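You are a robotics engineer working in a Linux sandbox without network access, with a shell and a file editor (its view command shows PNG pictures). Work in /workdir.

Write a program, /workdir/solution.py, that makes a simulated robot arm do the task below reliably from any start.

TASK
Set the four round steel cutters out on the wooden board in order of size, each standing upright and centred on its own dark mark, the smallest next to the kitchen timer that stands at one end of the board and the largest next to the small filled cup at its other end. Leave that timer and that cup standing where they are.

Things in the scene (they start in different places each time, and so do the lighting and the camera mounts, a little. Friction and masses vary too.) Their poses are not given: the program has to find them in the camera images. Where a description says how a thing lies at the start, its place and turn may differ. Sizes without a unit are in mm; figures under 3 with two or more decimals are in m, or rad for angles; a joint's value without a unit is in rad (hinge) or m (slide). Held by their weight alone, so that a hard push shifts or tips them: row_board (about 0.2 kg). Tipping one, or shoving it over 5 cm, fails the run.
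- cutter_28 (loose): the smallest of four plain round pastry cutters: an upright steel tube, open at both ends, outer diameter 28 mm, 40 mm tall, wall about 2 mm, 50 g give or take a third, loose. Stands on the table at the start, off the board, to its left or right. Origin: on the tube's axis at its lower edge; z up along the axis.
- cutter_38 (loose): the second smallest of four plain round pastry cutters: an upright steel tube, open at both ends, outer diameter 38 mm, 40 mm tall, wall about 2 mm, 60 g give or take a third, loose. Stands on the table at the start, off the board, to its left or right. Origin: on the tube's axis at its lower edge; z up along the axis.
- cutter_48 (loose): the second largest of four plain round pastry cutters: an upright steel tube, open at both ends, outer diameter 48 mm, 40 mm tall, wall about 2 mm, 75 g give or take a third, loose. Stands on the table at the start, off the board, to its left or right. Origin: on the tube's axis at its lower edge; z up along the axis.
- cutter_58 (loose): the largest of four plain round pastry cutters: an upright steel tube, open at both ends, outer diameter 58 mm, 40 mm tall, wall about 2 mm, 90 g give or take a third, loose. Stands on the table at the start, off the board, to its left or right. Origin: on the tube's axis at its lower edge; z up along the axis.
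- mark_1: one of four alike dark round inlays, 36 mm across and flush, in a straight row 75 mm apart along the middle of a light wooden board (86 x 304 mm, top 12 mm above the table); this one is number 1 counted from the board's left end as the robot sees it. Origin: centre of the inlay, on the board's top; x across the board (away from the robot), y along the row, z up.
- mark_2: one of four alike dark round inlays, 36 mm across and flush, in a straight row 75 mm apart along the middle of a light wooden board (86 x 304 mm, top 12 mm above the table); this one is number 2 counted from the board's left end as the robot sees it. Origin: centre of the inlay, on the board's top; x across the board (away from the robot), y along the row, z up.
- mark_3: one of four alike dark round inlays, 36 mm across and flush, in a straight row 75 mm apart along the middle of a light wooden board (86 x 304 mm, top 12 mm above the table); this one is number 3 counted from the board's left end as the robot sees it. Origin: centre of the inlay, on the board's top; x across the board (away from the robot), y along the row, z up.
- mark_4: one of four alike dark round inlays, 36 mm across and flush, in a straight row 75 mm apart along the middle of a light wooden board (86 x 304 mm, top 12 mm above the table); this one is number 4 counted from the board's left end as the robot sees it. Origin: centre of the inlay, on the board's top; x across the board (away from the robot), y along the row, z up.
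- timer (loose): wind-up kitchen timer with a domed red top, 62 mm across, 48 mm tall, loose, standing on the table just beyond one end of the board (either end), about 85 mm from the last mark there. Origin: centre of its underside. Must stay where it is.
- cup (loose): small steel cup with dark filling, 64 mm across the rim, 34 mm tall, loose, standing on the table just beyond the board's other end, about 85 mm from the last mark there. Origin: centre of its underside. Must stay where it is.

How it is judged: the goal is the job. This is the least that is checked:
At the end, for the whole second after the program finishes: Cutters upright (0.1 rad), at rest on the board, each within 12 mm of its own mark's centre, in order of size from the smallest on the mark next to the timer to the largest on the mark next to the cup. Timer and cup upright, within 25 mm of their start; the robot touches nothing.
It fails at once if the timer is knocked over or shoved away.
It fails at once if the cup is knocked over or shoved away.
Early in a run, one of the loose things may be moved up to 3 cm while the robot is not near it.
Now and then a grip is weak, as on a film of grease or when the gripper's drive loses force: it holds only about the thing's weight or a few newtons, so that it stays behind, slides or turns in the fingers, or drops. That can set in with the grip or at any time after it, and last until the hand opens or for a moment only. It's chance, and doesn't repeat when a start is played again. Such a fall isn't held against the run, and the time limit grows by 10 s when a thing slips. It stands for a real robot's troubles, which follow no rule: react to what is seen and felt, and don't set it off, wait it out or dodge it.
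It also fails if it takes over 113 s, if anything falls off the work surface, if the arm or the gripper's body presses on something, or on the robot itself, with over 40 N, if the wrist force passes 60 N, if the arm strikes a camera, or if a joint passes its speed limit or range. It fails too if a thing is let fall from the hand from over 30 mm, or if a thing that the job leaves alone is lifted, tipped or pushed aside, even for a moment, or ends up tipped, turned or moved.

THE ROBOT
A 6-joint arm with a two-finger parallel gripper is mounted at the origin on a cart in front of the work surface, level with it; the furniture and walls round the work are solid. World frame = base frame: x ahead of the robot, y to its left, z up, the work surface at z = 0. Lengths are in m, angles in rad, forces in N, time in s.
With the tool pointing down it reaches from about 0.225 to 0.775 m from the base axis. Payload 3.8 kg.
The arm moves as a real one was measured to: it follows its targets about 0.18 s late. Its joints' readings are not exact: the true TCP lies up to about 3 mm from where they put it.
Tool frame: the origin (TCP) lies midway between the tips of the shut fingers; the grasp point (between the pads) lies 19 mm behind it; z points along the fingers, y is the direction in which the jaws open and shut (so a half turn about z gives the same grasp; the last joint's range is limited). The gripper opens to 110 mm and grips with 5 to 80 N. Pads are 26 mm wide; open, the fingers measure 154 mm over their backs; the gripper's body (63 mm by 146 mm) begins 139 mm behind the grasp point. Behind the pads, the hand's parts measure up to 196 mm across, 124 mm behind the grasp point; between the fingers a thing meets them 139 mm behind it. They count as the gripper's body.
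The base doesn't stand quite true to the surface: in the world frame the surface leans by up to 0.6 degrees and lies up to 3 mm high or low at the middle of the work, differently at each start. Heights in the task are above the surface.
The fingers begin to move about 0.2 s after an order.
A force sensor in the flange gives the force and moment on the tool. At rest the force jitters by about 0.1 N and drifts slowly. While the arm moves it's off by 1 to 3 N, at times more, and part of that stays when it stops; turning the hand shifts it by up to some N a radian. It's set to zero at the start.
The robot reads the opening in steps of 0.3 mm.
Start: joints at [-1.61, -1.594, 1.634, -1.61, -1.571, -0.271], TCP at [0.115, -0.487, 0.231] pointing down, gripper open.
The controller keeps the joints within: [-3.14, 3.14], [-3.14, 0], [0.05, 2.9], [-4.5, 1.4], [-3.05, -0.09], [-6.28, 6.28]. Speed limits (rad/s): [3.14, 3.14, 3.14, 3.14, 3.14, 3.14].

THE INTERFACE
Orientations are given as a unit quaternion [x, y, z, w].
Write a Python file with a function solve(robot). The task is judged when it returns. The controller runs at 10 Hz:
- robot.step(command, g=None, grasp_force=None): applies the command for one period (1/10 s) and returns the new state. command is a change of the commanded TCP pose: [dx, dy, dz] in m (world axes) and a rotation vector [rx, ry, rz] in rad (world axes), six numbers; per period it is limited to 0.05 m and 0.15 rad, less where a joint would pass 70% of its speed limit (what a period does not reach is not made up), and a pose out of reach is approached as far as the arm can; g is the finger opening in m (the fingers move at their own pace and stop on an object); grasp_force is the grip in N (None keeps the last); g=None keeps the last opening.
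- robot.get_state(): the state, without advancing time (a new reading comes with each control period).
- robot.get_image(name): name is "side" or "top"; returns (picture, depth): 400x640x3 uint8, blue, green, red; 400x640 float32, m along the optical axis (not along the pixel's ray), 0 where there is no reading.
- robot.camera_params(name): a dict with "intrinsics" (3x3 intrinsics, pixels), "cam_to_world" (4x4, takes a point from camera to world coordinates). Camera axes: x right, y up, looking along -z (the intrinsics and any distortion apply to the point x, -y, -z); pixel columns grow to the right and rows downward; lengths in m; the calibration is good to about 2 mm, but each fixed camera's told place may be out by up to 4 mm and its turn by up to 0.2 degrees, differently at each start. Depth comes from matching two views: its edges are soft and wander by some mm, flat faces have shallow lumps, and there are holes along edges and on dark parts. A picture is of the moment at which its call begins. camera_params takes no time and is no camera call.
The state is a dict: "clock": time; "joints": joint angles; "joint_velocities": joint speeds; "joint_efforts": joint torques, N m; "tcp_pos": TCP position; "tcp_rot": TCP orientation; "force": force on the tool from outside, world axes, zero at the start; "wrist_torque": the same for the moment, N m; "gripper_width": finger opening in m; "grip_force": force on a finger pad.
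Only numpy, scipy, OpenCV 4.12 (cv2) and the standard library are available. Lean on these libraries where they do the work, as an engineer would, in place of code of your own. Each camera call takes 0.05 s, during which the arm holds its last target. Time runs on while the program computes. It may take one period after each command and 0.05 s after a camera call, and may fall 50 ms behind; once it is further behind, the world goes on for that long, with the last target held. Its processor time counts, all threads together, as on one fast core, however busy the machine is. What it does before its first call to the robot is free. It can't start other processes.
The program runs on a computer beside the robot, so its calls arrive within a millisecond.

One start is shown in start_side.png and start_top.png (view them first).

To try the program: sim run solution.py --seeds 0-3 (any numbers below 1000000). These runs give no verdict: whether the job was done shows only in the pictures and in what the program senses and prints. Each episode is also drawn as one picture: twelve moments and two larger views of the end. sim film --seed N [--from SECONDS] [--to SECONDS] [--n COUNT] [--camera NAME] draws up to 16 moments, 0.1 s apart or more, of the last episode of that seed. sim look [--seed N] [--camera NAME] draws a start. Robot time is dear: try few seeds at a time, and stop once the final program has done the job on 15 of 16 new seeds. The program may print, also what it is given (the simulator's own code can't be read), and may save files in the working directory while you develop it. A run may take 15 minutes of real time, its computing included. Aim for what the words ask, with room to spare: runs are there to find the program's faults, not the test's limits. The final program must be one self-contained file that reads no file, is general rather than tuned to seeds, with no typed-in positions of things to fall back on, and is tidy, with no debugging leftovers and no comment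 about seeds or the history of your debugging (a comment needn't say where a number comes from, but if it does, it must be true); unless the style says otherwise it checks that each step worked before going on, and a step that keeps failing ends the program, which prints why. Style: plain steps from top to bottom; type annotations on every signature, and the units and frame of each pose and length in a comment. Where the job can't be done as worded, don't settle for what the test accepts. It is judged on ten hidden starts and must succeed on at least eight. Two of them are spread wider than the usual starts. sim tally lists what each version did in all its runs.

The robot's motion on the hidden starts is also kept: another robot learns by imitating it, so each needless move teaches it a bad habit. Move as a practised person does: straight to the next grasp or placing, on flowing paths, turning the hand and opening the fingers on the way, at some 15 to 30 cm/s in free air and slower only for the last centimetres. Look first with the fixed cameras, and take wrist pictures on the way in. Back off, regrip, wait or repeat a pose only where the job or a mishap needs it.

View /workdir/start_side.png

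View /workdir/start_top.png

```bash
cd /workdir; ls -la; sim --help; sim run --help; sim look --help; sim film --help; python3 -c "import cv2,scipy,numpy;print(cv2.__version__,scipy.__version__,numpy.__version__)"; nproc
```

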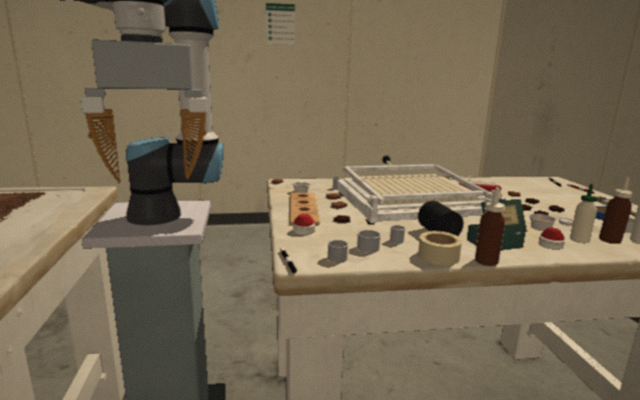

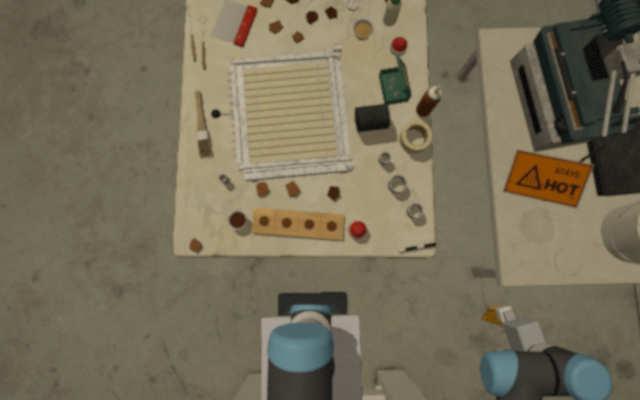

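```text
total 716
drwxr-xr-x  3 agent agent   4096 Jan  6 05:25 .
drwxr-xr-x 23 root  root    4096 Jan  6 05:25 ..
drwxr-xr-x  2 agent agent   4096 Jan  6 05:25 pics
-rw-r--r--  1 agent agent 396853 Jan  1  1970 start_side.png
-rw-r--r--  1 agent agent 322475 Jan  1  1970 start_top.png
usage: sim [-h] {run,look,film,tally} ...

positional arguments:
  {run,look,film,tally}

options:
  -h, --help            show this help message and exit
usage: sim run [-h] [--seeds SEEDS] [--film] program

positional arguments:
  program

options:
  -h, --help     show this help message and exit
  --seeds SEEDS
  --film
usage: sim look [-h] [--seed SEED] [--camera CAMERA]

options:
  -h, --help       show this help message and exit
  --seed SEED
  --camera CAMERA
usage: sim film [-h] [--seed SEED] [--from START] [--to STOP] [--n N]
                [--camera CAMERA]

options:
  -h, --help       show this help message and exit
  --seed SEED
  --from START
  --to STOP
  --n N
  --camera CAMERA
4.12.0 1.16.1 2.3.5
4
```

```bash
cd /workdir; mkdir -p data; cat > dump.py <<'E'
import numpy as np, pickle, time, os
def solve(robot):
    d={'state':robot.get_state()}
    for n in ('top','side'):
        d[n]=[robot.get_image(n) for _ in range(4)]
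        d[n+'_p']=robot.camera_params(n)
    print(d['state'],d['top_p'],d['side_p'])
    k=len(os.listdir('/workdir/data'))
    pickle.dump(d,open(f'/workdir/data/{k:03d}.pkl','wb'))
E
time sim run dump.py --seeds 0-1; ls data pics; sim look --seed 2; sim tally
```

```text
seed 0: ran (1.7 s)
  peaks (forces smoothed over 0.04 s; joint_speed as a share of its limit): {'wrist_N': 0.02, 'joint_speed': 0.0}
  printed:
    {'clock': 0.0, 'joints': array([-1.610304, -1.594308,  1.633812, -1.610292, -1.5708  , -0.27132 ]), 'joint_velocities': array([-4.44097130e-05, -5.94170262e-04, -7.00944550e-04,  2.66024098e-04,
           -7.07602888e-04, -4.63534393e-06]), 'joint_efforts': array([-7.15222722e-02, -2.32128789e+01, -2.45908139e+01, -2.84382466e+00,
           -1.42476338e-02,  3.94055691e-03]), 'tcp_pos': array([ 0.1148683 , -0.4866165 ,  0.23110016]), 'tcp_rot': array([ 6.20587726e-01,  7.84137026e-01,  2.28217660e-06, -3.93683340e-06]), 'force': array([0., 0., 0.]), 'wrist_torque': array([-7.64330255e-05, -1.07543709e-03,  6.50543079e-04]), 'grip_force': 0.0, 'gripper_width': 0.11059999999999999} {'intrinsics': array([[399.79355009,   0.        , 313.15970426],
           [  0.        , 399.79355009, 206.16174537],
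           [  0.        ,   0.        ,   1.        ]]), 'cam_to_world': array([[ 4.03904413e-03,  9.87597398e-01, -1.56955617e-01,
             3.17561820e-01],
           [-9.99986675e-01,  3.48433725e-03, -3.80915266e-03,
             9.23588628e-04],
           [-3.21502295e-03,  1.56968911e-01,  9.87598311e-01,
             1.34299139e+00],
           [ 0.00000000e+00,  0.00000000e+00,  0.00000000e+00,
             1.00000000e+00]])} {'intrinsics': array([[427.07915765,   0.        , 323.2125974 ],
           [  0.        , 427.07915765, 202.50537224],
           [  0.        ,   0.        ,   1.        ]]), 'cam_to_world': array([[ 0.97806749,  0.07613719, -0.19387396,  0.25416487],
           [-0.20709627,  0.25603841, -0.94422215, -1.25616705],
           [-0.02225124,  0.96366356,  0.26619057,  0.39716424],
           [ 0.        ,  0.        ,  0.        ,  1.        ]])}
seed 1: ran (1.7 s)
  peaks (forces smoothed over 0.04 s; joint_speed as a share of its limit): {'wrist_N': 0.02, 'joint_speed': 0.0}
  printed:
    {'clock': 0.0, 'joints': array([-1.610304, -1.594296,  1.6338  , -1.610304, -1.5708  , -0.271296]), 'joint_velocities': array([-1.18647758e-04,  2.29904257e-04, -8.89095358e-04, -8.19492695e-06,
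            5.58849856e-04,  8.37143557e-04]), 'joint_efforts': array([ 2.24011540e-01, -2.34999583e+01, -2.45638202e+01, -2.82599980e+00,
            1.71798282e-02,  9.00627686e-03]), 'tcp_pos': array([ 0.11486793, -0.48662569,  0.23110148]), 'tcp_rot': array([ 6.20597135e-01,  7.84129578e-01, -2.56604867e-06, -4.02010044e-07]), 'force': array([0., 0., 0.]), 'wrist_torque': array([0.01246493, 0.00830947, 0.00469692]), 'grip_force': 0.0, 'gripper_width': 0.11059999999999999} {'intrinsics': array([[399.79355009,   0.        , 313.15970426],
           [  0.        , 399.79355009, 206.16174537],
           [  0.        ,   0.        ,   1.        ]]), 'cam_to_world': array([[-0.01917793,  0.99204572, -0.12440861,  0.33065827],
           [-0.99979711, -0.01826185,  0.00849985, -0.00231444],
           [ 0.0061603 ,  0.12454638,  0.99219466,  1.33873885],
           [ 0.        ,  0.        ,  0.        ,  1.        ]])} {'intrinsics': array([[427.07915765,   0.        , 323.2125974 ],
           [  0.        , 427.07915765, 202.50537224],
           [  0.        ,   0.        ,   1.        ]]), 'cam_to_world': array([[ 0.98105426,  0.07582052, -0.17828007,  0.27515095],
           [-0.19288325,  0.29616338, -0.93545887, -1.24850414],
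           [-0.01812695,  0.95212316,  0.30517685,  0.42687765],
           [ 0.        ,  0.        ,  0.        ,  1.        ]])}
2 run
data:
000.pkl
001.pkl

pics:
picture: /workdir/pics/look_1.png
version 1, dump.py: 2 runs, on seeds 0-1; peak wrist force 0 N, highest fall 0 mm, largest shift of a thing to be left alone 0 mm
The program as it stands hasn't run.

real	0m19.020s
user	0m0.044s
sys	0m0.008s
```

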